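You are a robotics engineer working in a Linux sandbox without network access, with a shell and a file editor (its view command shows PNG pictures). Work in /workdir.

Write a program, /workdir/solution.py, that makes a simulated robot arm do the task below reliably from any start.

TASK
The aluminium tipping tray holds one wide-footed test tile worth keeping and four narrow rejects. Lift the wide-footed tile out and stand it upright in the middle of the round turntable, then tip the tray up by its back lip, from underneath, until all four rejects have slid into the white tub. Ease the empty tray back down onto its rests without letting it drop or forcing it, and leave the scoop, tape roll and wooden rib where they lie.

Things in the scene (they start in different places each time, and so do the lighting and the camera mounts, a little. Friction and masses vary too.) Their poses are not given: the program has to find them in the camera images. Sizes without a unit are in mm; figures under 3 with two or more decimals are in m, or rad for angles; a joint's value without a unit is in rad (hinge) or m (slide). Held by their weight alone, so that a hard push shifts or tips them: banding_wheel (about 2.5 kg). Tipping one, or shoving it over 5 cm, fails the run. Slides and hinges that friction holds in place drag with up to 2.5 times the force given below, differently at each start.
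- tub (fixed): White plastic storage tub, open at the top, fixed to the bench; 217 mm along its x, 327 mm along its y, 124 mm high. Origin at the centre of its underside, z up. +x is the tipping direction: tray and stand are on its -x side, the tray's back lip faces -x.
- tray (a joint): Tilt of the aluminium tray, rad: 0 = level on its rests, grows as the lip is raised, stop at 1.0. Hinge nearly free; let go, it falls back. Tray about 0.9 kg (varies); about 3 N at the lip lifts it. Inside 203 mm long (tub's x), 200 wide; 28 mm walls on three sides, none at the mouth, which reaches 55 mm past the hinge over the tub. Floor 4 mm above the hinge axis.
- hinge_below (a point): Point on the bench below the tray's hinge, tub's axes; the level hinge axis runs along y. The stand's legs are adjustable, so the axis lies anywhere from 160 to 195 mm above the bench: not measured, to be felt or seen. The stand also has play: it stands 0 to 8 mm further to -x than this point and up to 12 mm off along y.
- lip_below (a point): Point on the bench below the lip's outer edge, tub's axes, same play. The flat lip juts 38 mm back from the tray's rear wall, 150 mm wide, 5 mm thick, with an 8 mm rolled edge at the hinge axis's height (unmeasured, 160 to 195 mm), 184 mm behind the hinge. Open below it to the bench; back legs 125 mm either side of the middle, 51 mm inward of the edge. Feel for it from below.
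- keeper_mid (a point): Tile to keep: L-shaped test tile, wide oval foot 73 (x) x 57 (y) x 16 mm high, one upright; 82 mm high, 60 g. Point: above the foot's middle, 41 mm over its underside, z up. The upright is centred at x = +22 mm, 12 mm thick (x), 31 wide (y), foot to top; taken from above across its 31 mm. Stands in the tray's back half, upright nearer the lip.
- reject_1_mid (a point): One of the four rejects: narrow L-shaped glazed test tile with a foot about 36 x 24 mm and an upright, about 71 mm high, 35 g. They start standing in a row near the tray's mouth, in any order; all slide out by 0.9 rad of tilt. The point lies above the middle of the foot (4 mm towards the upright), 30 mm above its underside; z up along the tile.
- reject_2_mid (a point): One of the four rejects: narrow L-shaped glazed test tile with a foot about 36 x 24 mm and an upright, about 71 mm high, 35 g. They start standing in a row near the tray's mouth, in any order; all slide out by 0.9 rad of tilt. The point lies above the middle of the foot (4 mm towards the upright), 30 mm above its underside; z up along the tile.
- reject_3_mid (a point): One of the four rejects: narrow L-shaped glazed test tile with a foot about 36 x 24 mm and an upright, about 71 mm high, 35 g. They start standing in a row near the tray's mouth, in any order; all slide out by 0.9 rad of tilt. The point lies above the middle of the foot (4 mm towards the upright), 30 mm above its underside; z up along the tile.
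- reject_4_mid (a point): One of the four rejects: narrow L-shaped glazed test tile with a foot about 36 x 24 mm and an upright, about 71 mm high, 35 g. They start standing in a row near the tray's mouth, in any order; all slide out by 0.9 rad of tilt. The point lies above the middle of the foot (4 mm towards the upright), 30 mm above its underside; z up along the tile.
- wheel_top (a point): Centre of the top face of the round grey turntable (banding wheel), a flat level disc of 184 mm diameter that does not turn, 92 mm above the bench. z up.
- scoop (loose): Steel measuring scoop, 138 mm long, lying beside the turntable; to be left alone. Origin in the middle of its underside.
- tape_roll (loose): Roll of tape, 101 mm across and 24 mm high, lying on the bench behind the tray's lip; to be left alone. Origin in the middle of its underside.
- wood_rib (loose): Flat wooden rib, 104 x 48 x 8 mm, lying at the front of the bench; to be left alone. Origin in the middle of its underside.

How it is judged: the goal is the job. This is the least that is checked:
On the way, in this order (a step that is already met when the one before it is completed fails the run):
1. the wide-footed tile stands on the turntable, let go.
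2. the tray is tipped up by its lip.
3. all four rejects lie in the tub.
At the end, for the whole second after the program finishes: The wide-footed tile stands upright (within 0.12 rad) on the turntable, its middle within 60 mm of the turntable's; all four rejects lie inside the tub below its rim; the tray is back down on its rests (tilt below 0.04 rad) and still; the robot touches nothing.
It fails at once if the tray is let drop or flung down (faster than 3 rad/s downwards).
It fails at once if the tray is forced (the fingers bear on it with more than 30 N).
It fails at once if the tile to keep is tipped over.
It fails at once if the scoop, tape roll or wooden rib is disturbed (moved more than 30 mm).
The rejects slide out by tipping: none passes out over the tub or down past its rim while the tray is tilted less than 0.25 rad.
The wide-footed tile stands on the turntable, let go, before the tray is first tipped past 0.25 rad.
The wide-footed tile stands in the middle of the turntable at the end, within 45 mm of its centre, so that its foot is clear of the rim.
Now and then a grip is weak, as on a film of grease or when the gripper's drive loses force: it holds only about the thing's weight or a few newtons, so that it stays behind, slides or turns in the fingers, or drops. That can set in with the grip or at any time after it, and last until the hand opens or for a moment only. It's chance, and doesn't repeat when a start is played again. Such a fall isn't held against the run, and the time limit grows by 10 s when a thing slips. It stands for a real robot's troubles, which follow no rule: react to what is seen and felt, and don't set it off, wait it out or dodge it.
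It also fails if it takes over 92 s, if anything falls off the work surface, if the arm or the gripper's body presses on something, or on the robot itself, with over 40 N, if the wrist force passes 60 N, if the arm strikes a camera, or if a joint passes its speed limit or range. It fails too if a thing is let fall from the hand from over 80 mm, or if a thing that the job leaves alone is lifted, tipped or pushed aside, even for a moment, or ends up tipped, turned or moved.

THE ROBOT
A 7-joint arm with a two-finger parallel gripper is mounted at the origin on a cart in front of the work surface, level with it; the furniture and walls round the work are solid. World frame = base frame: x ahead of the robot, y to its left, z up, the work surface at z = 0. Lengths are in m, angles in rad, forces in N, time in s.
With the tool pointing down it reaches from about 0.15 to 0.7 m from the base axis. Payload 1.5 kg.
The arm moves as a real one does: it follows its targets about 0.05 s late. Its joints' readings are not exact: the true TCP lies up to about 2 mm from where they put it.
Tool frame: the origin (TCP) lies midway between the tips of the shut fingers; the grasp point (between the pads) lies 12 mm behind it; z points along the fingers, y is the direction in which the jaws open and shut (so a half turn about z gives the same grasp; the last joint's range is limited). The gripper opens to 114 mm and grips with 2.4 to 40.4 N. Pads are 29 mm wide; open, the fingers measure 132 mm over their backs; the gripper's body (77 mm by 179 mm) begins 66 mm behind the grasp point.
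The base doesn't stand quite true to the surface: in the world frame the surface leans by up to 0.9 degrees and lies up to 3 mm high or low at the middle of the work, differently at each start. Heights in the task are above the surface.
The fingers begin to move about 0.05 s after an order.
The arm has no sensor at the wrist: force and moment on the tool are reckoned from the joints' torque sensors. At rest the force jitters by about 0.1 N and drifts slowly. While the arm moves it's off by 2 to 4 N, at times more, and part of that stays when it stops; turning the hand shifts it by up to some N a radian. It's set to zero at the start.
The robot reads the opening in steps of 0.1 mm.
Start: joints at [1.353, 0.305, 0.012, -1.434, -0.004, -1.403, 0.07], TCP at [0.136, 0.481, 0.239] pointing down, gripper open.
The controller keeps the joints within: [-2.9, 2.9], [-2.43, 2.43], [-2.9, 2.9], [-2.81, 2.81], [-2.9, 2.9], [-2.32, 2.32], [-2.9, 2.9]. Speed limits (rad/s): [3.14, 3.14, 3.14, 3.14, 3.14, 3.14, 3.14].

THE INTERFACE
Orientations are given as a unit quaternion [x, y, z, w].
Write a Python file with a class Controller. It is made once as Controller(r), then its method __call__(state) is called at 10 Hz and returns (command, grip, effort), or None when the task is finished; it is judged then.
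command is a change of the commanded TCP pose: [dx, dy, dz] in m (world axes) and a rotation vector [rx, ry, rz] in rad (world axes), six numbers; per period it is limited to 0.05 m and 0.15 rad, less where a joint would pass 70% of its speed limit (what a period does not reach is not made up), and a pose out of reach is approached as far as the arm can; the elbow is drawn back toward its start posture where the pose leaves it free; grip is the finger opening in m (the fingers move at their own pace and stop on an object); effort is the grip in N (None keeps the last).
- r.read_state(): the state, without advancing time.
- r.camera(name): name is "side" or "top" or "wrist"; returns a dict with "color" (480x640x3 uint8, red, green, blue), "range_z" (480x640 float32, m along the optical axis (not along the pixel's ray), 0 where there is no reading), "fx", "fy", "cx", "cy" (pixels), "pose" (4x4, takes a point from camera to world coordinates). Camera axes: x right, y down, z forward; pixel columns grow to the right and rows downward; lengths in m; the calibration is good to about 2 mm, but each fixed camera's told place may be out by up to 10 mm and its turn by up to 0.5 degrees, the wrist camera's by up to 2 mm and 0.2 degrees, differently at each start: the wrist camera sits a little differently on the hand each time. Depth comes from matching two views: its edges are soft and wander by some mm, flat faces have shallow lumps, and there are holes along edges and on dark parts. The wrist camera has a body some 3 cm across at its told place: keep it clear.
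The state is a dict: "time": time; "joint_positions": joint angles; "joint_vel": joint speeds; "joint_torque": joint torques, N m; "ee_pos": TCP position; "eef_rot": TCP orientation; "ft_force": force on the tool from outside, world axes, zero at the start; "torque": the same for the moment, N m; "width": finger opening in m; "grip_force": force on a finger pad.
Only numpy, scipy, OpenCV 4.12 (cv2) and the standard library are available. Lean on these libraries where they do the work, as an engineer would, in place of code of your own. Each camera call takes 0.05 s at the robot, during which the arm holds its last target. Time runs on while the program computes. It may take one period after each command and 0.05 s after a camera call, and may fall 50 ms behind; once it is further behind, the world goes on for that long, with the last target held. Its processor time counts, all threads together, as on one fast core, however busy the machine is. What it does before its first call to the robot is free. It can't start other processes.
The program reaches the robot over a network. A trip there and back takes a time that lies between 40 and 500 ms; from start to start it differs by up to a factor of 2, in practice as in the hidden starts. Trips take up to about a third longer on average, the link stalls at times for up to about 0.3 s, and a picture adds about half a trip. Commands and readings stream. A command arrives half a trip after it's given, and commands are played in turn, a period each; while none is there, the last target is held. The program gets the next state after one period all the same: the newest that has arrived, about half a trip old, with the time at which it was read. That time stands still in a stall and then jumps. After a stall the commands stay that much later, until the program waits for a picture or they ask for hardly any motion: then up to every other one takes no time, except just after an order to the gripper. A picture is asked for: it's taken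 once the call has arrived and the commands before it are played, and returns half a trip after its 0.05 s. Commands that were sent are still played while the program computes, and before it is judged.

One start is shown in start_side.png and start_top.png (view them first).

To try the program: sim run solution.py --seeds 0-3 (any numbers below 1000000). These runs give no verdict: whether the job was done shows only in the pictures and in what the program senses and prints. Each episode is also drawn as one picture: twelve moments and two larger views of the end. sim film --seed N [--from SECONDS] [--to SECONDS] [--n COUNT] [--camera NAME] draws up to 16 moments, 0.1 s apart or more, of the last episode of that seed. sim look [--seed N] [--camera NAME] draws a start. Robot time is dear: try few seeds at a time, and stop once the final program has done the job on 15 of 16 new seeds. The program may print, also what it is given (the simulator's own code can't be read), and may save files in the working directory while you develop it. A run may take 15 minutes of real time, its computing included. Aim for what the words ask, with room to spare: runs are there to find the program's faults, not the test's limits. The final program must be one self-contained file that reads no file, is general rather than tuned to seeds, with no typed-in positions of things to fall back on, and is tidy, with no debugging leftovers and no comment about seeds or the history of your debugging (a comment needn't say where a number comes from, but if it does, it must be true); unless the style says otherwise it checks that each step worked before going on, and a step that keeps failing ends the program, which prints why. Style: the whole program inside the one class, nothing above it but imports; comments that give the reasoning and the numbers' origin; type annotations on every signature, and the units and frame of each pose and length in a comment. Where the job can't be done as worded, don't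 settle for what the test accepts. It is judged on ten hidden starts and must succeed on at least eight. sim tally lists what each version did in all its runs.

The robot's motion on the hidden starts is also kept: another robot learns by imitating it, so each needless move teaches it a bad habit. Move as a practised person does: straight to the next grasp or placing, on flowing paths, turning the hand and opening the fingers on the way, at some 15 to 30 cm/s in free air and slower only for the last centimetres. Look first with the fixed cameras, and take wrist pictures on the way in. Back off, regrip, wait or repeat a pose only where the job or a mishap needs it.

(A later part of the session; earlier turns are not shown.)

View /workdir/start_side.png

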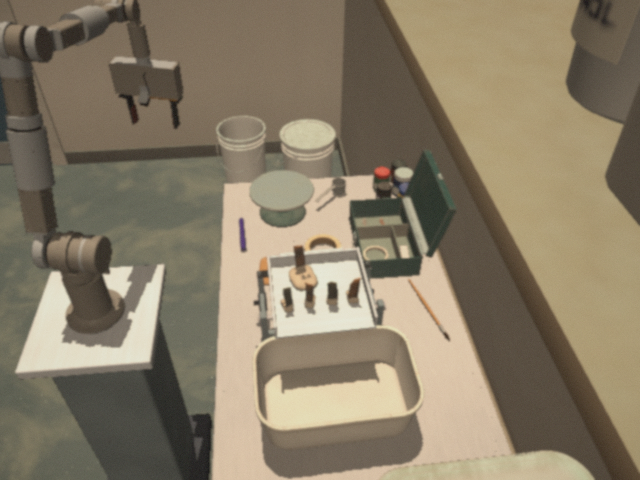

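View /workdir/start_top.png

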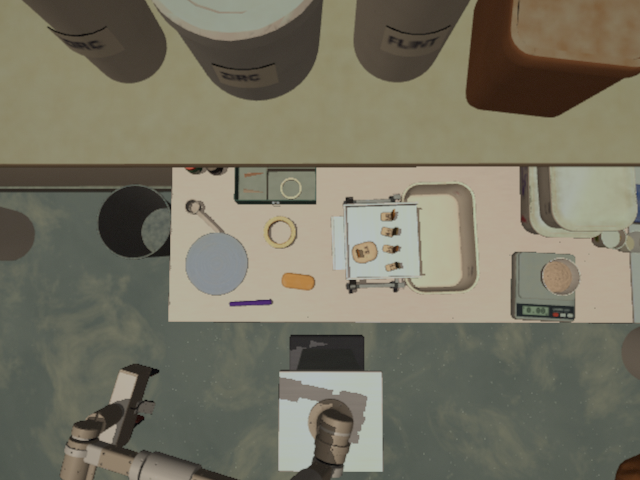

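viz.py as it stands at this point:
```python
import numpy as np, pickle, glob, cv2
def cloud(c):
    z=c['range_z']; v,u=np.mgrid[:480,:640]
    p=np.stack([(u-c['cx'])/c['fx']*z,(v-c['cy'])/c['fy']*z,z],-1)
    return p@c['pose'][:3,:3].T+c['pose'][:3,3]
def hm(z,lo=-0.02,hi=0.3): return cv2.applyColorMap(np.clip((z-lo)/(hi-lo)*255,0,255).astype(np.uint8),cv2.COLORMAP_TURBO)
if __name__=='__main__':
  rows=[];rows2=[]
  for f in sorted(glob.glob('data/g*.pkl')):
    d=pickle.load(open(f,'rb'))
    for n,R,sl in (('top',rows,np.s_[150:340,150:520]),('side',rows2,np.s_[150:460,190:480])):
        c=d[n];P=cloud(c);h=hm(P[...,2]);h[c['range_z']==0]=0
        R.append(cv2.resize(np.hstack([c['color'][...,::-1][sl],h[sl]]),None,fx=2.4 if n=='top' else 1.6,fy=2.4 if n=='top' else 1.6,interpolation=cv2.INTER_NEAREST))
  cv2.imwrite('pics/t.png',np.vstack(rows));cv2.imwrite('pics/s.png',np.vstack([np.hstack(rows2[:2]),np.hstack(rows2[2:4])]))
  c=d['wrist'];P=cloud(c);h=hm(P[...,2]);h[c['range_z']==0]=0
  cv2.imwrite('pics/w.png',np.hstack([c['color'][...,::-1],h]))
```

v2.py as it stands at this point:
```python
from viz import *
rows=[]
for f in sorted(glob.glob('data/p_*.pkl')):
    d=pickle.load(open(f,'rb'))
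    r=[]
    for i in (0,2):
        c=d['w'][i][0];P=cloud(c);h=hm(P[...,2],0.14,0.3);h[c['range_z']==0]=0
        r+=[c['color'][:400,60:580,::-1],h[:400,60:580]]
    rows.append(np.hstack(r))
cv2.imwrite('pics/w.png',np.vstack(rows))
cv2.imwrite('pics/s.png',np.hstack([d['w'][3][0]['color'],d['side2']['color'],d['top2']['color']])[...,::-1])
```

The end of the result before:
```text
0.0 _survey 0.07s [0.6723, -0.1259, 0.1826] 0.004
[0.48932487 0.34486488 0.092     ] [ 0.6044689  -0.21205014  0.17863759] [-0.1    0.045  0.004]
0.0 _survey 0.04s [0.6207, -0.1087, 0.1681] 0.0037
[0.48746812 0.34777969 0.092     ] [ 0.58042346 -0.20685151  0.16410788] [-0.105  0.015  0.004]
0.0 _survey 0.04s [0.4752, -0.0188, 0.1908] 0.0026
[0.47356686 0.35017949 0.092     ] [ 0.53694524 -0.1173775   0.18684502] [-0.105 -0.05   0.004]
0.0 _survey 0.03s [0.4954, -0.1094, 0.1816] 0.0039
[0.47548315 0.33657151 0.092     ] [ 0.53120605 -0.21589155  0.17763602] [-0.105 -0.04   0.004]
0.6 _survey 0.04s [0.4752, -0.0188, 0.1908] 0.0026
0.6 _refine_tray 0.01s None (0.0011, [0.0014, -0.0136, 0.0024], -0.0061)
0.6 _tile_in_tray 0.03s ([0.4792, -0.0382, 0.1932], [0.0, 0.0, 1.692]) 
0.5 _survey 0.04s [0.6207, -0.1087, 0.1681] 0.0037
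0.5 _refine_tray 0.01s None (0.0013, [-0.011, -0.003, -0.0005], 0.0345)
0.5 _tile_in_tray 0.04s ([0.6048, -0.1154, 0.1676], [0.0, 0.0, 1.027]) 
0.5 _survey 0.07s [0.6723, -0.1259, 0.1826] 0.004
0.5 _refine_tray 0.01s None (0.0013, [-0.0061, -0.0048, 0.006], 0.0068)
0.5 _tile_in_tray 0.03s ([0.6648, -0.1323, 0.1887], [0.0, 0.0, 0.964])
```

```bash
cd /workdir; cat solution.py devtail.py > dev.py; sim run dev.py --seeds 0-2
```

```text
seed 0: ran (10.06 s, 0.06 s of it while the program computed)
  peaks (forces smoothed over 0.04 s; joint_speed as a share of its limit): {'wrist_N': 3.01, 'joint_speed': 0.39}
  printed:
    0.2 _survey 0.04s [0.6723, -0.1259, 0.1826] 0.004
    4.0 _refine_tray 0.02s None (0.0017, [-0.0047, -0.0047, 0.0062], 0.0119)
    4.0 _tile_in_tray 0.04s ([0.6632, -0.131, 0.1888], [0.0, 0.0, 0.993]) 
    Stopped: dropped
    /workdir/data/r_1799214874.608_1271.pkl
seed 1: ran (19.05 s, 0.1 s of it while the program computed)
  peaks (forces smoothed over 0.04 s; joint_speed as a share of its limit): {'wrist_N': 6.16, 'joint_speed': 0.31}
  printed:
    0.2 _survey 0.06s [0.4752, -0.0188, 0.1908] 0.0026
    3.3 _refine_tray 0.01s None (0.0019, [-0.0032, -0.0139, 0.0021], -0.021)
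    3.3 _tile_in_tray 0.04s ([0.4802, -0.0378, 0.193], [0.0, 0.0, 1.72]) 
    7.9 _refine_wheel 0.01s None ([0.0068, 0.0027, 0.0012], 0.0006)
    7.9 _tile_in_hand 0.00s ([0.4727, 0.3376, 0.1323], [-0.004, -0.003, 1.721]) 
    /workdir/data/r_1799214878.029_1272.pkl
seed 2: ran (19.14 s, 0.06 s of it while the program computed)
  peaks (forces smoothed over 0.04 s; joint_speed as a share of its limit): {'wrist_N': 7.44, 'joint_speed': 0.28}
  printed:
    0.2 _survey 0.05s [0.6207, -0.1087, 0.1681] 0.0037
    3.7 _refine_tray 0.02s None (0.0029, [0.0015, -0.0059, -0.0005], 0.0457)
    3.7 _tile_in_tray 0.04s ([0.6052, -0.1159, 0.1677], [0.0, 0.0, 1.075]) 
    8.4 _refine_wheel 0.01s None ([-0.0118, -0.0037, 0.0019], 0.0007)
    8.4 _tile_in_hand 0.00s ([0.4906, 0.3441, 0.1318], [0.0, -0.002, 1.074]) 
    /workdir/data/r_1799214878.467_1275.pkl
seed 0 drawn, picture: /workdir/pics/film_10_0.png
seed 1 drawn, picture: /workdir/pics/film_10_1.png
seed 2 drawn, picture: /workdir/pics/film_10_2.png
3 run
```

```bash
cd /workdir; cat > lg.py <<'E'
import pickle,sys,numpy as np
from viz import *
from scipy.spatial.transform import Rotation as R
np.set_printoptions(precision=3,suppress=True,linewidth=200)
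d=pickle.load(open(glob.glob('data/r_*'+sys.argv[1]+'*')[0],'rb'));a,b=float(sys.argv[2]),float(sys.argv[3])
for i,s in enumerate(d['log']):
    if a<=s['time']<=b: print(i,round(s['time'],2),s['ee_pos'],((s['ee_pos']-s['cp'])*1e3).round(0),s['ft_force'].round(1),round(s['width'],4),round(s['grip_force'],1),s['grip'])
im=[v['color'][...,::-1] for n,v,s,i in d['views'][1:]]
while len(im)%3: im.append(im[0]*0)
cv2.imwrite('pics/v.png',np.vstack([np.hstack(im[i:i+3]) for i in range(0,len(im),3)]))
E
python3 lg.py 874.608 4 9; cp pics/v.png pics/v0.png; python3 lg.py 878.467 4 19
```

View /workdir/pics/v0.png

View /workdir/pics/v.png

View /workdir/pics/film_10_1.png

```text
35 4.15 [ 0.682 -0.094  0.311] [2. 5. 2.] [-0.5  2.4 -0.3] 0.114 0.0 0.062
36 4.26 [ 0.683 -0.095  0.31 ] [3. 7. 7.] [ 0.7 -0.2 -0.7] 0.114 0.0 0.062
37 4.35 [ 0.683 -0.094  0.31 ] [ 5. 11. 15.] [-1.4 -0.5 -2.6] 0.1116 0.0 0.062
38 4.46 [ 0.684 -0.094  0.31 ] [ 7. 14. 24.] [ 0.1 -0.   0.2] 0.1009 0.0 0.062
39 4.55 [ 0.684 -0.096  0.307] [ 8. 15. 32.] [-0.8  0.8 -0.5] 0.0907 0.0 0.062
40 4.65 [ 0.683 -0.099  0.3  ] [ 8. 13. 36.] [-0.3  0.1 -0.5] 0.0794 0.0 0.062
41 4.75 [ 0.682 -0.102  0.29 ] [ 7. 11. 38.] [ 0.4 -0.4 -1. ] 0.068 0.0 0.062
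42 4.85 [ 0.681 -0.105  0.28 ] [ 5.  7. 40.] [ 0.3 -0.7 -0.9] 0.0627 0.0 0.062
43 4.96 [ 0.68  -0.108  0.267] [ 5.  4. 35.] [-0.9 -0.3 -0.2] 0.0621 0.0 0.062
44 5.05 [ 0.68  -0.109  0.253] [ 5.  3. 23.] [ 0.8 -0.1 -1.1] 0.062 0.0 0.062
45 5.16 [ 0.681 -0.109  0.239] [ 5.  3. 10.] [-1.  -0.5  0.1] 0.062 0.0 0.062
46 5.25 [ 0.681 -0.109  0.23 ] [5. 4. 1.] [-0.1 -1.5 -1. ] 0.062 0.0 0.0
47 5.33 [ 0.68  -0.109  0.225] [ 5.  4. -4.] [ 0.   0.8 -3.2] 0.062 0.0 0.0
48 5.44 [ 0.679 -0.11   0.224] [ 4.  3. -5.] [ 0.7 -1.2 -0. ] 0.062 0.0 0.0
49 5.55 [ 0.679 -0.11   0.225] [ 4.  2. -3.] [ 0.9  0.5 -0.6] 0.0602 0.0 0.0
50 5.66 [ 0.679 -0.111  0.227] [ 3.  2. -2.] [ 0.3 -0.1 -1. ] 0.0498 0.0 0.0
51 5.74 [ 0.678 -0.111  0.227] [ 3.  2. -2.] [ 1.1 -0.5 -0.8] 0.0405 0.0 0.0
52 5.86 [ 0.678 -0.111  0.227] [ 3.  2. -2.] [ 1.4  0.5 -0.8] 0.0273 0.2 0.0
53 5.93 [ 0.679 -0.111  0.227] [ 4.  2. -2.] [ 0.9 -0.6 -0.8] 0.0264 14.9 0.0
54 6.06 [ 0.679 -0.111  0.227] [ 3.  2. -7.] [ 1.3 -0.3 -0.7] 0.0263 15.1 0.0
55 6.15 [ 0.678 -0.111  0.227] [  2.   1. -18.] [ 1.3  0.6 -0.7] 0.0264 1.3 0.0
56 6.23 [ 0.678 -0.111  0.227] [  1.   1. -34.] [ 1.5 -0.8 -1.3] 0.0265 1.2 0.0
57 6.35 [ 0.677 -0.11   0.228] [ -0.  -2. -47.] [ 1.3  0.3 -1.4] 0.0265 1.2 0.0
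58 6.44 [ 0.677 -0.11   0.234] [  4. -13. -50.] [ 0.8  0.4 -2.6] 0.0265 1.2 0.0
59 6.56 [ 0.678 -0.109  0.252] [ 12. -33. -35.] [-0.3  0.1 -2.3] 0.0263 1.2 0.0
60 6.63 [ 0.677 -0.109  0.265] [ 20. -57. -22.] [ 0.5  0.3 -0.7] 0.0262 1.2 0.0
61 6.75 [ 0.677 -0.107  0.278] [ 25. -67.  -9.] [-0.1 -0.3 -1.1] 0.0076 0.0 0.0
62 6.84 [ 0.673 -0.095  0.284] [ 21. -56.  -4.] [ 0.1 -2.  -1.3] 0.0011 0.0 0.0
63 6.95 [ 0.664 -0.067  0.286] [ 12. -27.  -1.] [-0.3 -1.1 -0. ] 0.0005 0.0 0.0
64 7.05 [ 0.656 -0.04   0.287] [ 4. -0. -0.] [-0.6  3.8  0. ] 0.0005 0.0 0.0
65 7.13 [ 0.654 -0.033  0.287] [ 3.  7. -0.] [0.7 2.9 0.4] 0.0005 0.0 0.0
66 7.24 [ 0.655 -0.037  0.286] [ 3.  3. -1.] [ 2.1  0.8 -2.4] 0.0005 0.0 0.0
67 7.36 [ 0.654 -0.039  0.286] [ 2.  0. -1.] [ 0.3 -0.3 -0.8] 0.0005 0.0 0.0
68 7.42 [ 0.653 -0.039  0.286] [ 1.  0. -2.] [-0.1 -0.5 -1.4] 0.0005 0.0 0.0
69 7.55 [ 0.654 -0.038  0.285] [ 2.  1. -2.] [ 1.5  1.1 -0.5] 0.0005 0.0 0.0
70 7.66 [ 0.654 -0.037  0.285] [ 2.  3. -2.] [ 1.7  0.2 -0.8] 0.0005 0.0 0.0
35 4.04 [ 0.632 -0.078  0.294] [11. 13. 24.] [ 1.7 -0.9  1.9] 0.1044 0.0 0.062
36 4.14 [ 0.633 -0.08   0.286] [15. 15. 31.] [ 0.7 -1.7  0.7] 0.0934 0.0 0.062
37 4.25 [ 0.628 -0.083  0.275] [12. 13. 32.] [ 1.9 -0.5  0.2] 0.0813 0.0 0.062
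38 4.35 [ 0.624 -0.088  0.261] [ 8.  9. 31.] [ 0.5 -0.5  0.5] 0.07 0.0 0.062
39 4.45 [ 0.62  -0.091  0.248] [ 5.  5. 29.] [0.8 0.7 0.1] 0.063 0.0 0.062
40 4.55 [ 0.619 -0.093  0.236] [ 3.  4. 24.] [ 0.4 -0.8  0.9] 0.0621 0.0 0.062
41 4.65 [ 0.619 -0.093  0.223] [ 3.  3. 15.] [-0.3 -2.4  0.2] 0.062 0.0 0.062
42 4.75 [ 0.618 -0.094  0.213] [3. 3. 5.] [-0.4 -0.3 -1.2] 0.062 0.0 0.062
43 4.85 [ 0.618 -0.094  0.206] [ 3.  3. -1.] [ 0.4 -1.1  0. ] 0.062 0.0 0.0
44 4.95 [ 0.618 -0.094  0.205] [ 2.  2. -3.] [ 0.2 -1.2  0.2] 0.062 0.0 0.0
45 5.05 [ 0.618 -0.095  0.206] [ 2.  2. -2.] [ 0.1 -0.5 -0.3] 0.0616 0.0 0.0
46 5.13 [ 0.618 -0.095  0.206] [ 2.  2. -2.] [ 0.3 -0.9 -0.2] 0.055 0.0 0.0
47 5.25 [ 0.618 -0.095  0.206] [ 2.  2. -1.] [ 0.1 -1.   0.2] 0.0423 0.0 0.0
48 5.33 [ 0.618 -0.095  0.206] [ 2.  2. -1.] [ 0.  -0.9  0.3] 0.033 0.0 0.0
49 5.43 [ 0.618 -0.095  0.206] [ 3.  1. -1.] [-0.3 -0.1  0.4] 0.0262 14.9 0.0
50 5.54 [ 0.619 -0.095  0.206] [ 3.  1. -2.] [-0.8 -0.9  0.4] 0.0262 14.9 0.0
51 5.65 [ 0.619 -0.095  0.206] [ 3.  1. -7.] [-0.6 -0.8  0.6] 0.0262 14.9 0.0
52 5.74 [ 0.619 -0.095  0.206] [  2.   1. -17.] [ 0.  -1.3  0.3] 0.0262 14.9 0.0
53 5.84 [ 0.617 -0.095  0.206] [  0.   1. -32.] [ 0.  -1.3 -0.3] 0.0262 14.9 0.0
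54 5.95 [ 0.614 -0.094  0.21 ] [ -3.  -1. -43.] [ 0.9 -0.4 -3.1] 0.0262 14.9 0.0
55 6.05 [ 0.617 -0.094  0.223] [  2. -12. -39.] [-1.2 -0.8 -1. ] 0.0262 14.9 0.0
56 6.15 [ 0.619 -0.094  0.239] [  8. -32. -27.] [ 0.5 -0.5 -1.2] 0.0262 14.9 0.0
57 6.24 [ 0.619 -0.092  0.251] [ 15. -55. -15.] [ 2.3 -1.9 -1.9] 0.0262 14.9 0.0
58 6.35 [ 0.615 -0.084  0.262] [ 17. -73.  -5.] [-0.7 -3.7 -0.7] 0.0262 14.9 0.0
59 6.45 [ 0.612 -0.06   0.266] [ 22. -74.   2.] [-0.7 -0.7 -0.8] 0.0262 14.9 0.0
60 6.54 [ 0.606 -0.034  0.267] [ 21. -74.   6.] [ 0.5 -1.1 -0. ] 0.0262 14.9 0.0
61 6.65 [ 0.598 -0.003  0.266] [ 20. -67.  12.] [ 0.3 -0.1 -0.7] 0.0262 14.9 0.0
62 6.73 [0.593 0.018 0.265] [ 21. -72.  18.] [ 0.9 -2.2 -0.6] 0.0262 14.9 0.0
63 6.85 [0.586 0.047 0.26 ] [ 20. -67.  20.] [ 0.5 -0.2 -0.2] 0.0262 14.9 0.0
64 6.94 [0.58  0.07  0.254] [ 21. -69.  21.] [-0.2 -0.8 -0.5] 0.0262 14.9 0.0
65 7.04 [0.574 0.095 0.247] [ 21. -69.  21.] [ 0.4 -0.1 -0.9] 0.0262 14.9 0.0
66 7.14 [0.568 0.12  0.24 ] [ 21. -69.  21.] [ 0.9  0.3 -0.8] 0.0262 14.9 0.0
67 7.24 [0.561 0.145 0.233] [ 21. -69.  21.] [-0.2 -0.4 -1.1] 0.0262 14.9 0.0
68 7.34 [0.555 0.17  0.228] [ 21. -69.  22.] [-0.5 -0.1 -0.9] 0.0262 14.9 0.0
69 7.45 [0.548 0.197 0.223] [ 21. -67.  24.] [-0.5 -0.9 -1.8] 0.0262 14.9 0.0
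70 7.54 [0.542 0.22  0.217] [ 21. -69.  25.] [-1.  -1.6 -1.2] 0.0262 14.9 0.0
71 7.64 [0.536 0.245 0.21 ] [ 21. -69.  26.] [-0.8  0.2 -0.7] 0.0262 14.9 0.0
72 7.75 [0.529 0.268 0.202] [ 20. -69.  24.] [ 0.6 -1.5 -1.3] 0.0262 14.9 0.0
73 7.84 [0.523 0.289 0.194] [ 18. -65.  21.] [-0.  -1.9 -1.4] 0.0262 14.9 0.0
74 7.95 [0.516 0.316 0.187] [ 13. -46.  16.] [-0.8 -2.1 -0.6] 0.0262 14.9 0.0
75 8.05 [0.509 0.342 0.18 ] [  7. -21.  10.] [1.  0.6 0.5] 0.0262 14.9 0.0
76 8.14 [0.505 0.358 0.176] [ 1. -7.  6.] [-0.2 -0.3 -1.7] 0.0262 14.9 0.0
77 8.5 [0.504 0.365 0.17 ] [2. 1. 3.] [ 1.2 -1.8 -0.7] 0.0262 14.9 0.0
78 8.59 [0.504 0.365 0.169] [ 6.  2. 11.] [ 0.1 -1.7 -1.4] 0.0262 14.9 0.0
79 8.7 [0.505 0.365 0.169] [11.  4. 20.] [-0.8 -1.1 -0.5] 0.0262 14.9 0.0
80 8.79 [0.504 0.363 0.164] [13.  4. 22.] [ 1.6 -2.8  1.2] 0.0262 14.9 0.0
81 8.9 [0.499 0.361 0.152] [ 8.  2. 15.] [ 1.3 -1.3 -0.8] 0.0262 14.9 0.0
82 8.99 [0.495 0.359 0.143] [4. 0. 9.] [-0.2 -0.8  1.3] 0.0262 14.9 0.0
83 9.1 [0.491 0.359 0.136] [ 1. -0.  3.] [0.2 0.4 0.4] 0.0262 14.9 0.0
84 9.2 [0.491 0.359 0.133] [ 1. -0.  0.] [-0.6 -1.7 -1.1] 0.0262 14.9 0.0
85 9.29 [0.491 0.359 0.132] [ 1. -0. -0.] [-0.  -1.8  0.7] 0.0262 14.9 0.0
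86 9.39 [0.491 0.359 0.132] [ 1. -0. -0.] [-0.4 -1.1  1.9] 0.0262 14.9 0.062
87 9.49 [0.491 0.359 0.132] [ 1. -0. -0.] [-0.6 -1.4  2.6] 0.0262 14.9 0.062
88 9.6 [0.491 0.359 0.132] [ 1. -0. -1.] [-0.7 -1.4  1.9] 0.0264 4.9 0.062
89 10.01 [0.491 0.358 0.131] [ 0. -1. -8.] [-0.1 -1.6 -0.4] 0.0614 0.0 0.062
90 10.09 [0.491 0.358 0.131] [  0.  -1. -21.] [ 0.8 -1.3 -1.4] 0.0619 0.0 0.062
91 10.2 [0.489 0.357 0.132] [ -1.  -1. -39.] [ 0.4 -0.7 -0.9] 0.062 0.0 0.062
92 10.31 [0.489 0.357 0.138] [ -3.   1. -49.] [ 1.4 -1.3 -2.5] 0.062 0.0 0.062
93 10.4 [0.491 0.357 0.151] [ -4.  14. -44.] [ 0.4 -0.7 -1. ] 0.062 0.0 0.062
94 10.51 [0.491 0.357 0.171] [-10.  35. -25.] [ 0.1 -0.1  0.1] 0.062 0.0 0.062
95 10.6 [0.492 0.354 0.186] [-16.  57.  -7.] [-1.1 -0.8  0.6] 0.062 0.0 0.0
96 10.69 [0.494 0.344 0.195] [-20.  72.   6.] [-0.  -0.2  0.7] 0.062 0.0 0.0
97 10.8 [0.5   0.321 0.198] [-21.  75.  12.] [ 0.3 -0.4  1.9] 0.0618 0.0 0.0
98 10.91 [0.508 0.294 0.194] [-20.  73.  12.] [-0.8 -0.6 -0.2] 0.0533 0.0 0.0
99 11.01 [0.517 0.269 0.192] [-18.  73.  13.] [ 0.4 -0.8  0.8] 0.0423 0.0 0.0
100 11.11 [0.524 0.244 0.189] [-17.  73.  13.] [-0.5  0.5  1.4] 0.0311 0.0 0.0
101 11.21 [0.531 0.219 0.185] [-17.  73.  13.] [-0.1 -1.   1.5] 0.0198 0.0 0.0
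102 11.31 [0.538 0.193 0.181] [-18.  73.  12.] [-1.6 -1.7 -0.1] 0.0086 0.0 0.0
103 11.4 [0.544 0.17  0.178] [-18.  75.  12.] [-0.3  1.   0.3] 0.0014 0.0 0.0
104 11.5 [0.551 0.145 0.174] [-18.  76.  12.] [ 0.2 -0.1  0.7] 0.0005 0.0 0.0
105 11.61 [0.558 0.118 0.17 ] [-17.  73.  11.] [-0.4  0.3  0.5] 0.0005 0.0 0.0
106 11.71 [0.565 0.093 0.167] [-16.  70.  12.] [0.7 0.1 0.8] 0.0005 0.0 0.0
107 11.81 [0.572 0.068 0.163] [-13.  61.  13.] [ 0.3  0.1 -0.2] 0.0005 0.0 0.0
108 11.91 [0.579 0.044 0.159] [-9. 49. 14.] [-0.1 -0.5  0.5] 0.0005 0.0 0.0
109 12.01 [0.584 0.024 0.154] [-6. 40. 15.] [-0.1 -0.5 -0.3] 0.0005 0.0 0.0
110 12.11 [0.588 0.009 0.149] [-4. 35. 15.] [-0.4  1.1 -0.9] 0.0005 0.0 0.0
111 12.21 [ 0.59  -0.004  0.144] [-3. 28. 10.] [ 0.  -0.8 -0.9] 0.0005 0.0 0.0
112 12.3 [ 0.591 -0.015  0.138] [-1. 19.  2.] [ 0.5  1.1 -0. ] 0.0005 0.0 0.0
113 12.41 [ 0.593 -0.027  0.133] [ 0.  9. -7.] [ 0.1 -0.5 -1.3] 0.0005 0.0 0.0
114 12.51 [ 0.593 -0.035  0.133] [  1.   1. -14.] [ 1.4 -0.4 -0. ] 0.0005 0.0 0.0
115 12.61 [ 0.593 -0.036  0.132] [  1.   1. -24.] [-0.1 -0.4 -1.8] 0.0005 0.0 0.0
116 12.71 [ 0.593 -0.036  0.136] [  1.   2. -30.] [ 0.1  0.5 -0. ] 0.0005 0.0 0.0
117 12.81 [ 0.593 -0.033  0.14 ] [  1.   6. -36.] [ 0.6 -1.4 -5.9] 0.0005 2.1 0.0
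118 12.9 [ 0.593 -0.033  0.15 ] [  1.   8. -37.] [ 1.8  3.3 -5. ] 0.0005 2.9 0.0
119 13.01 [ 0.593 -0.034  0.163] [  2.  10. -34.] [ 1.3  4.8 -5. ] 0.0005 3.2 0.0
120 13.11 [ 0.592 -0.035  0.175] [  2.  12. -33.] [ 1.2  5.3 -3.4] 0.0005 3.2 0.0
121 13.21 [ 0.592 -0.037  0.186] [  2.  14. -32.] [ 1.8  6.3 -3.1] 0.0005 3.1 0.0
122 13.31 [ 0.591 -0.039  0.196] [  3.  16. -31.] [ 1.1  7.  -2.7] 0.0005 3.1 0.0
123 13.41 [ 0.591 -0.042  0.207] [  3.  18. -30.] [ 1.7  6.  -2.3] 0.0005 3.0 0.0
124 13.5 [ 0.59  -0.046  0.216] [  3.  20. -30.] [ 0.9  7.  -1.1] 0.0005 2.9 0.0
125 13.6 [ 0.589 -0.05   0.226] [  4.  21. -28.] [ 2.3  8.1 -1.7] 0.0005 2.6 0.0
126 13.71 [ 0.587 -0.057  0.237] [  4.  21. -26.] [ 0.1  4.6 -2.4] 0.0005 1.9 0.0
127 13.81 [ 0.586 -0.064  0.246] [  3.  21. -24.] [ 1.8  4.8 -0.3] 0.0005 2.1 0.0
128 13.91 [ 0.584 -0.071  0.255] [  3.  19. -21.] [ 2.1  4.1 -2.3] 0.0005 2.0 0.0
129 14.01 [ 0.582 -0.078  0.263] [  1.  14. -15.] [ 0.4  3.3 -1. ] 0.0005 1.8 0.0
130 14.11 [ 0.581 -0.086  0.271] [-0.  7. -8.] [-0.1  3.9 -0. ] 0.0005 1.6 0.0
131 14.19 [ 0.58  -0.091  0.275] [-1.  1. -3.] [-1.3  3.4  0.2] 0.0005 1.6 0.0
132 14.78 [ 0.58  -0.094  0.277] [-2. -5.  2.] [-0.2  2.1 -1.4] 0.0005 0.8 0.0
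133 14.87 [ 0.58  -0.094  0.277] [ -3. -12.   9.] [-0.2  1.3 -0.8] 0.0005 0.7 0.0
134 14.97 [ 0.581 -0.094  0.277] [ -4. -20.  20.] [-0.9  1.3 -0.5] 0.0005 0.7 0.0
135 15.07 [ 0.583 -0.091  0.275] [ -3. -25.  29.] [-1.2  0.4  0.5] 0.0005 0.6 0.0
136 15.18 [ 0.586 -0.082  0.266] [ -2. -23.  31.] [-1.1 -1.1  0.6] 0.0005 0.7 0.0
137 15.28 [ 0.589 -0.069  0.254] [ -0. -16.  32.] [ 0.   0.3 -2. ] 0.0005 0.8 0.0
138 15.36 [ 0.591 -0.06   0.243] [  1. -13.  34.] [-0.1  1.3 -2.2] 0.0005 1.0 0.0
139 15.47 [ 0.593 -0.052  0.229] [ 2. -9. 33.] [-0.3  1.3 -0.2] 0.0005 1.0 0.0
140 15.57 [ 0.594 -0.046  0.217] [ 2. -6. 34.] [-0.6  1.  -2.7] 0.0005 1.2 0.0
141 15.68 [ 0.595 -0.042  0.204] [ 3. -4. 35.] [ 1.8 -0.7 -2.5] 0.0005 1.1 0.0
142 15.78 [ 0.596 -0.038  0.19 ] [ 3. -1. 33.] [ 0.1 -0.8 -3.1] 0.0005 1.1 0.0
143 15.86 [ 0.596 -0.035  0.178] [ 4.  1. 31.] [ 0.6 -0.3 -1.7] 0.0005 1.2 0.0
144 15.97 [ 0.597 -0.033  0.162] [ 4.  3. 21.] [ 0.9  0.1 -2.8] 0.0005 1.2 0.0
145 16.07 [ 0.597 -0.031  0.151] [ 4.  3. 14.] [ 0.2  0.3 -4.6] 0.0005 1.3 0.0
146 16.18 [ 0.597 -0.031  0.141] [4. 1. 8.] [ 3.5  1.  -2.7] 0.0005 1.6 0.0
147 16.27 [ 0.595 -0.034  0.139] [ 3. -7.  6.] [ 0.6 -0.3 -0.5] 0.0005 0.0 0.0
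148 16.37 [ 0.594 -0.035  0.136] [  4. -18.  -1.] [ 0.7  0.4 -0.4] 0.0005 0.0 0.0
149 16.46 [ 0.594 -0.035  0.133] [  5. -29.  -9.] [1.4 0.7 0.2] 0.0005 0.0 0.0
150 16.57 [ 0.591 -0.03   0.133] [  5. -35. -15.] [-1.3  0.2 -0.9] 0.0005 0.0 0.0
151 16.68 [ 0.59  -0.02   0.137] [  5. -33. -14.] [ 1.1 -0.7 -1. ] 0.0005 0.0 0.0
152 16.77 [ 0.588 -0.006  0.141] [  4. -22. -12.] [-0.1  0.3 -0.7] 0.0005 0.0 0.0
153 16.79 [ 0.588 -0.004  0.141] [  3. -21. -12.] [ 0.7 -0.9 -1.2] 0.0005 0.0 0.0
154 16.98 [0.585 0.015 0.149] [ 1. -1. -5.] [ 0.8  1.1 -1.3] 0.0005 0.0 0.0
```

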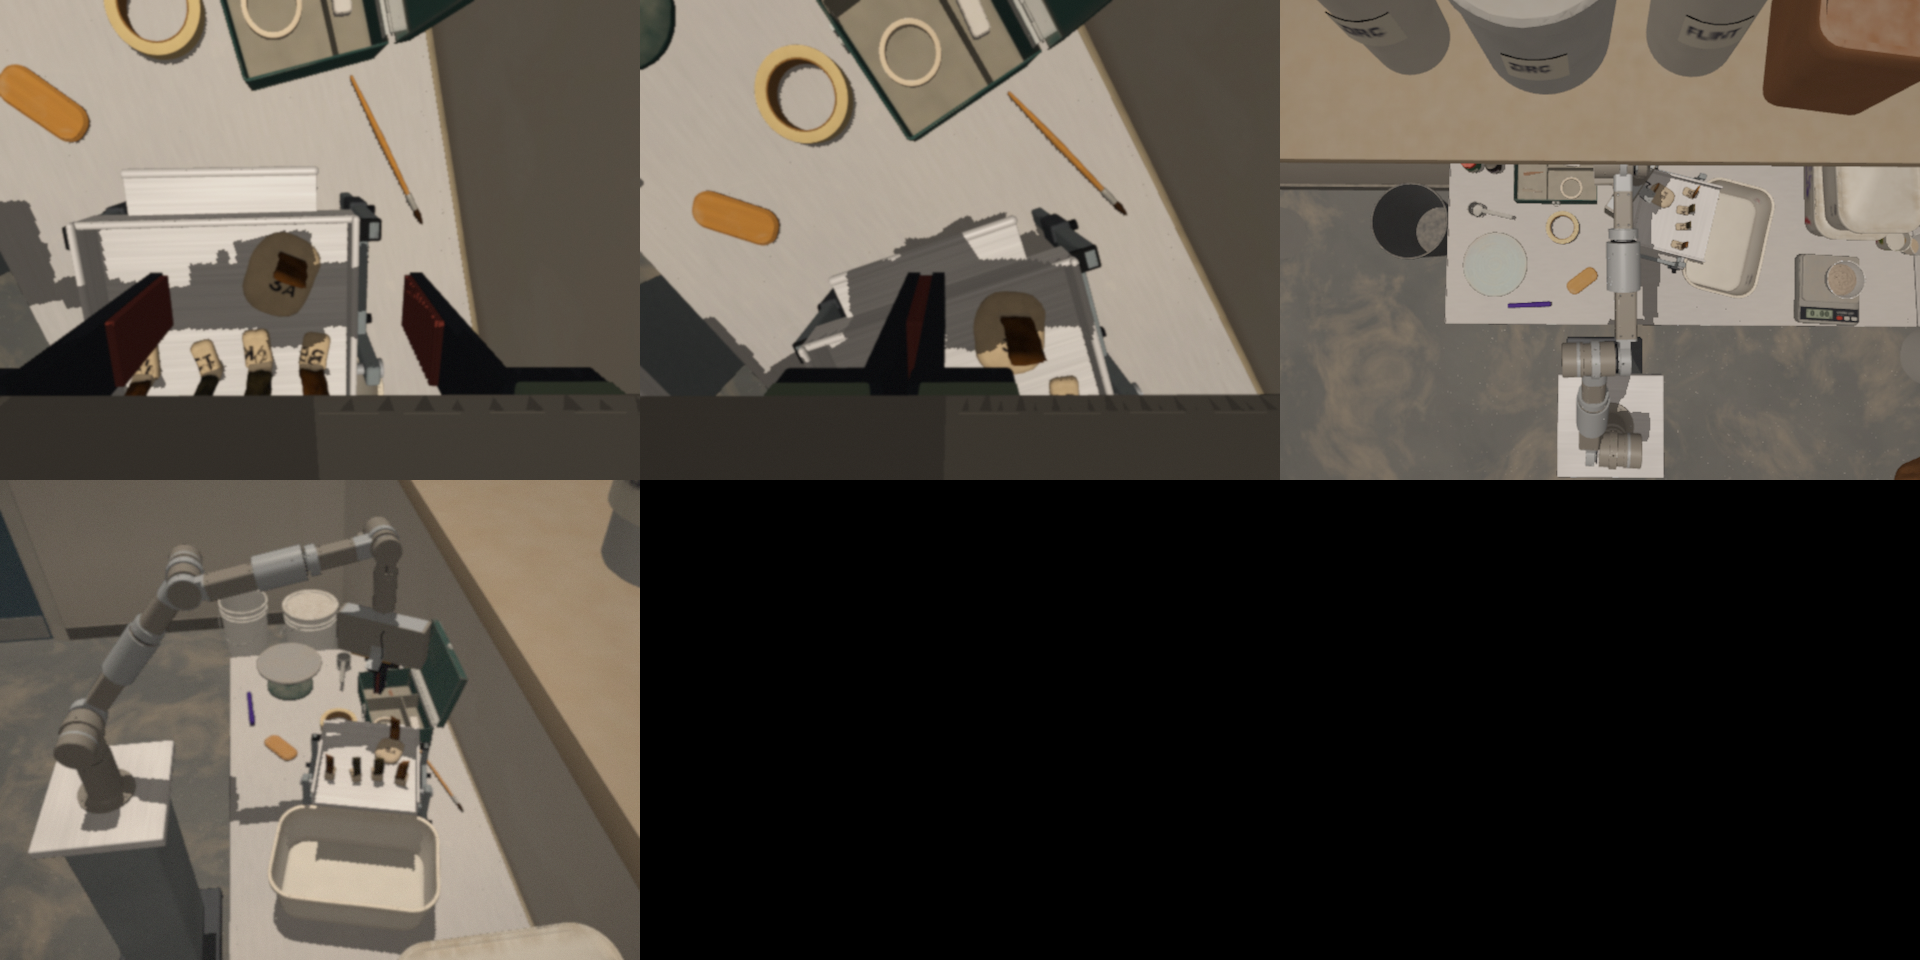

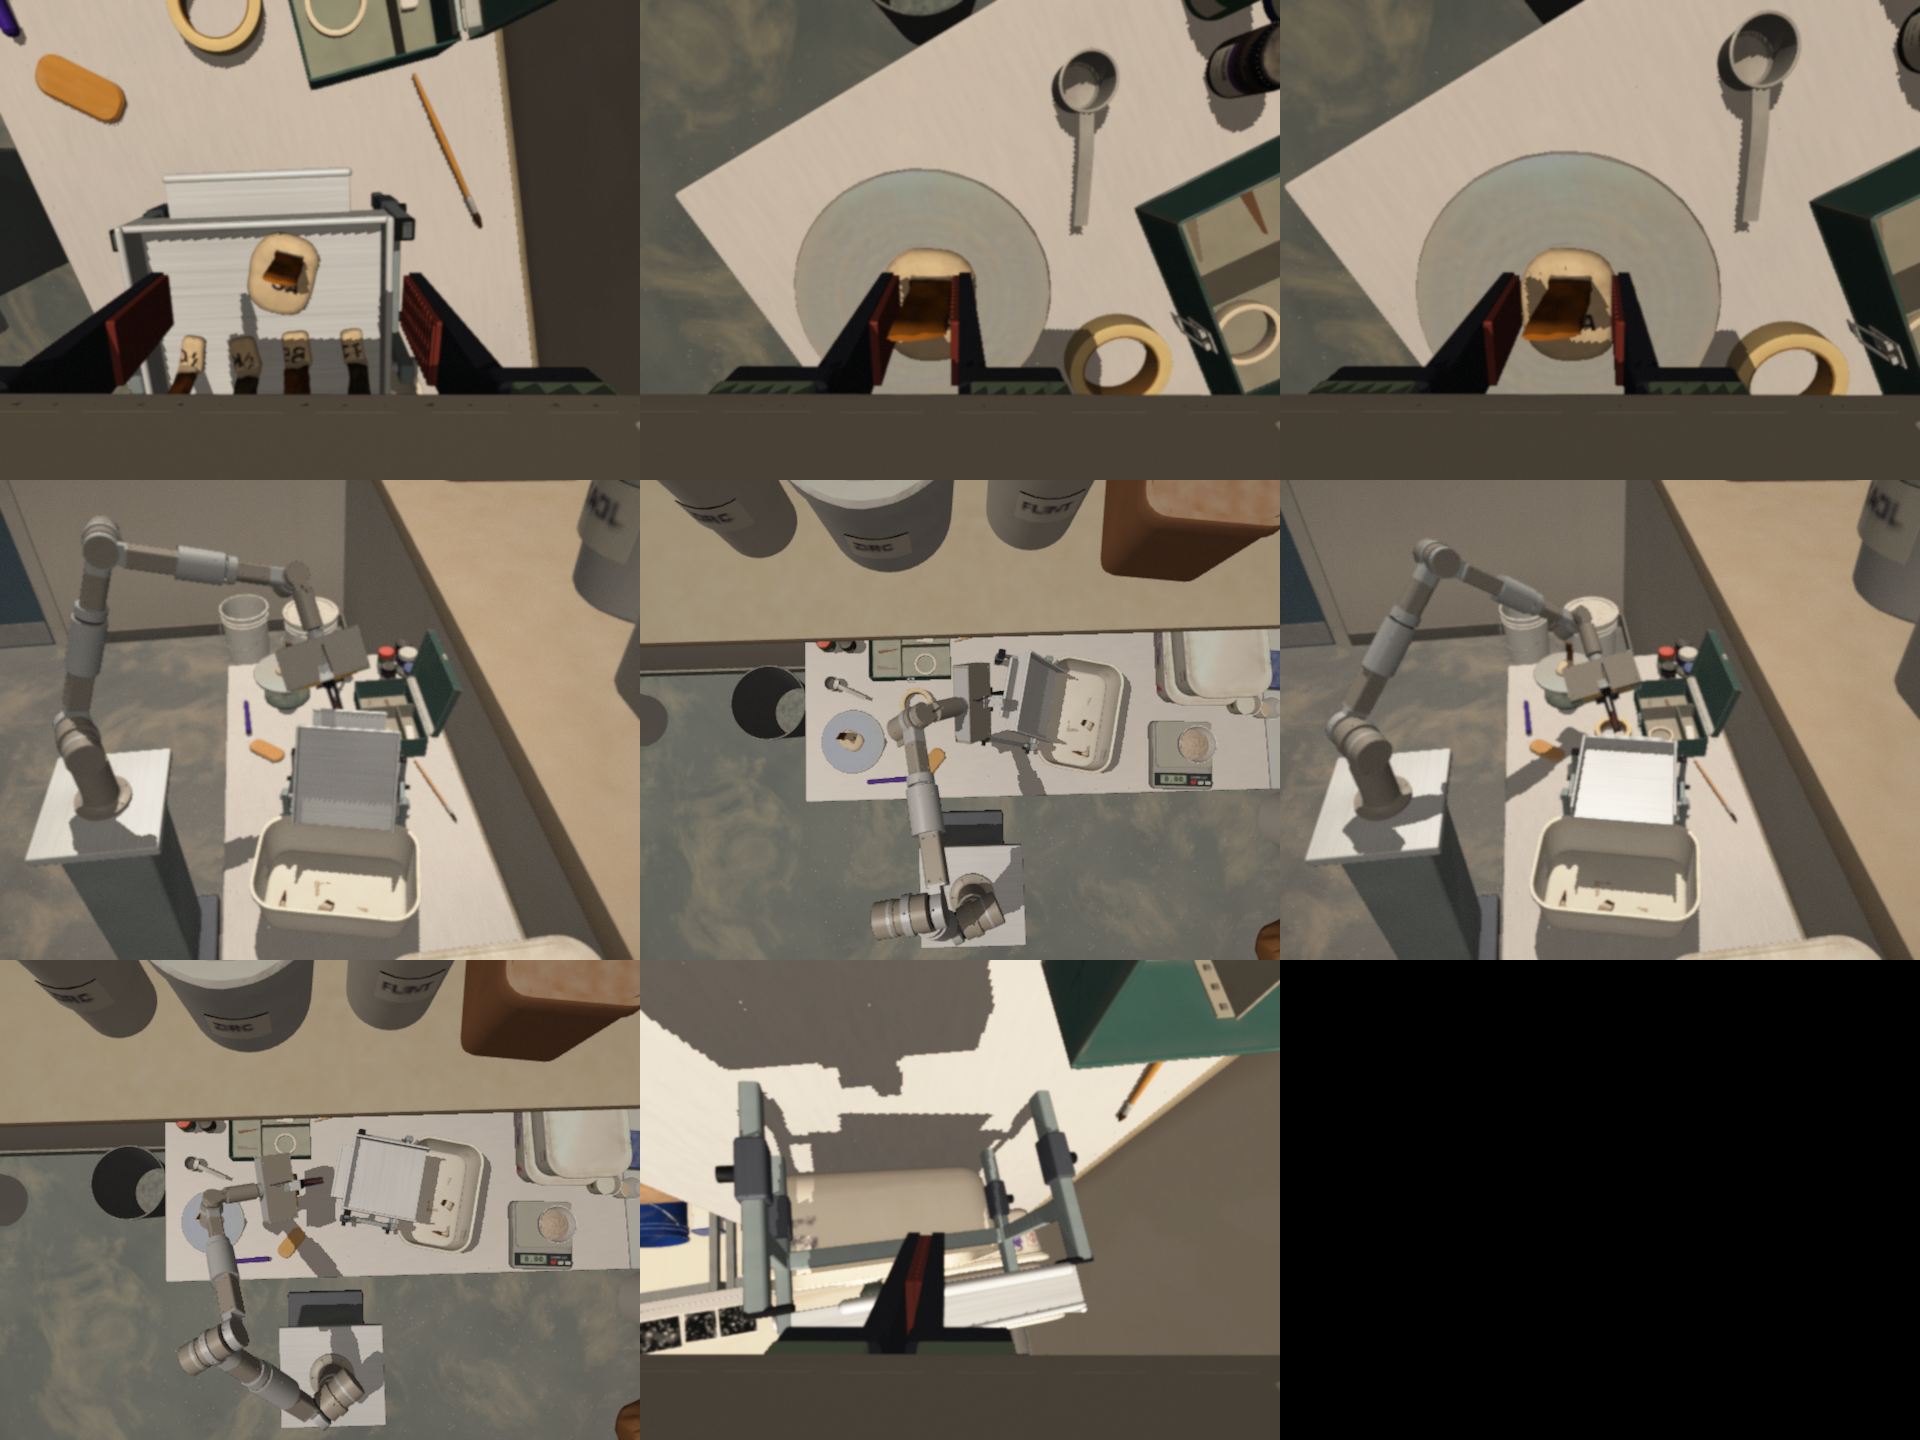

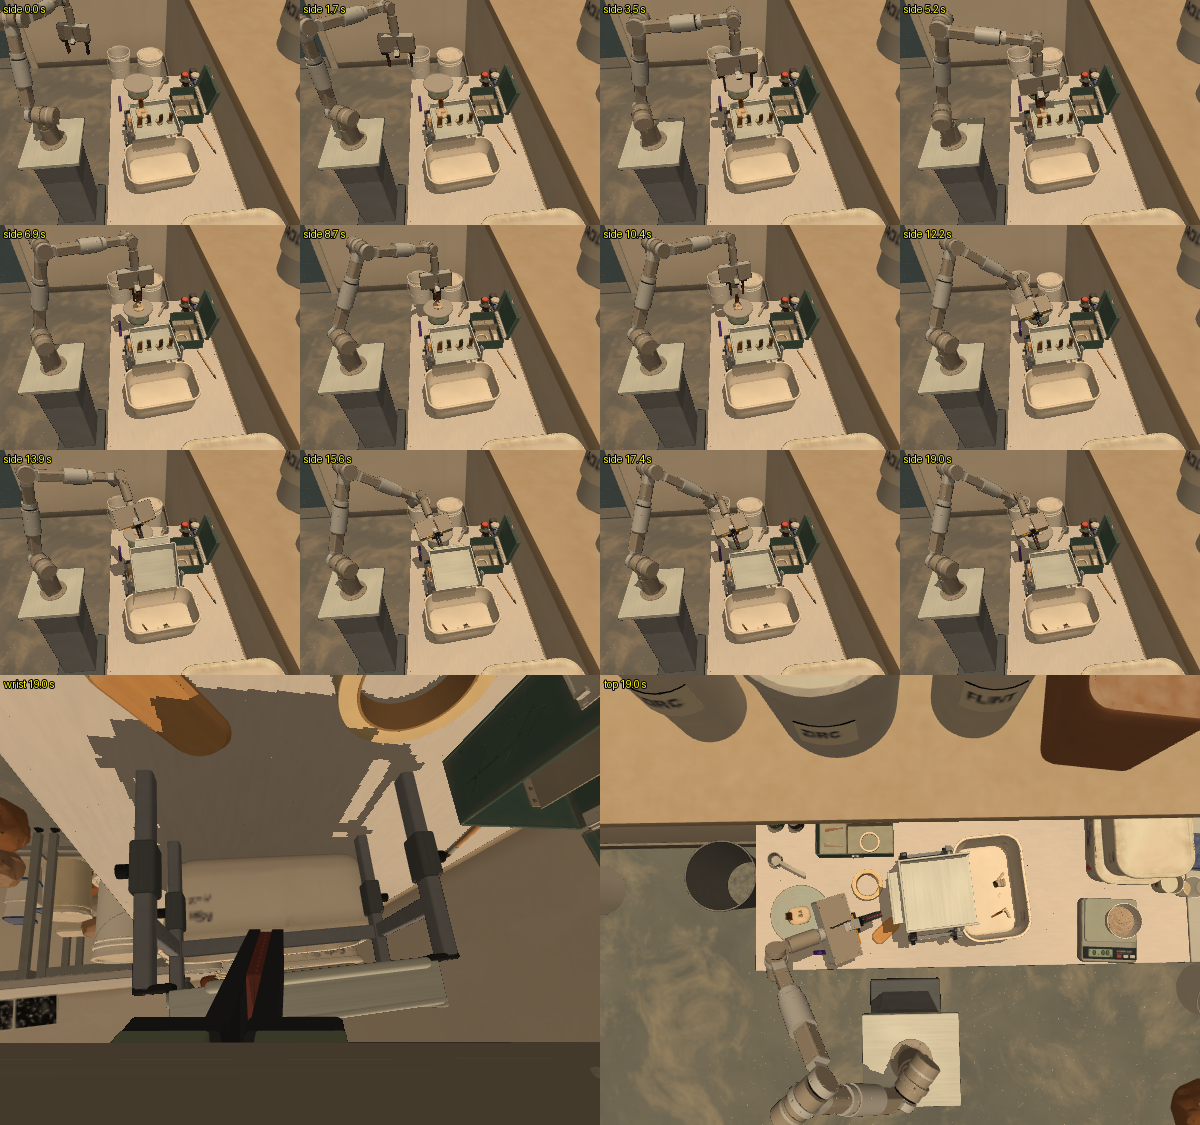

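```bash
cd /workdir; cat > v5.py <<'E'
from viz import *
from scipy.spatial.transform import Rotation as R
exec(open('solution.py').read())
C=Controller;rows=[];r2=[]
for f in sorted(glob.glob('data/r_*'))[1:]:
    d=pickle.load(open(f,'rb'));r=[]
    for k,t in((4,.89),(6,0)):
        v=C._with_points(d['views'][k][1]);fr=(d['tray'][0],d['tray'][1]*R.from_rotvec([0,t,0]));L=C._local(fr,v['points'])
        q=L[C._box(L,(-.05,0,0),(.075,.07,.035))<0];pl=C._plane(q);print(pl,len(q))
        res=np.nan_to_num(L[...,2]-L[...,:2]@pl[:2]-pl[2],nan=-1);sl=np.s_[200:380,250:450]
        r+=[v['color'][sl][...,::-1],hm(res,-.015,.015)[sl]]
    rows.append(cv2.resize(np.hstack(r),None,fx=2.2,fy=2.2,interpolation=0))
    for k in(2,3):
        n,v,s,i=d['views'][k];v=C._with_points(v);L=C._local((s['ee_pos'],R.from_quat(s['eef_rot'])),v['points']).reshape(-1,3);col=v['color'].reshape(-1,3)[:,::-1]
        m=(C._box(L,(-.01,0,.02),(.07,.05,.08))<0);a=np.zeros((480,440,3),np.uint8)
        for p,c in zip(L[m],col[m]):
            if abs(p[1])<.011 or p[2]>.005: a[int((p[2]+.06)*3000),int((p[0]+.08)*3000)]=(255,255,255) if abs(p[1])<.011 else (0,200,255)
        r2.append(a)
cv2.imwrite('pics/s.png',np.vstack(rows+[np.hstack(r2)]))
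E
python3 v5.py
```

View /workdir/pics/s.png

```text
[-0.00809803 -0.00761331 -0.00380731] 4480
[-0.01214029  0.0076024  -0.00608868] 3143
[-0.02831265  0.01996907 -0.00626641] 4863
[-0.01324121 -0.00076524  0.00409621] 3598
```

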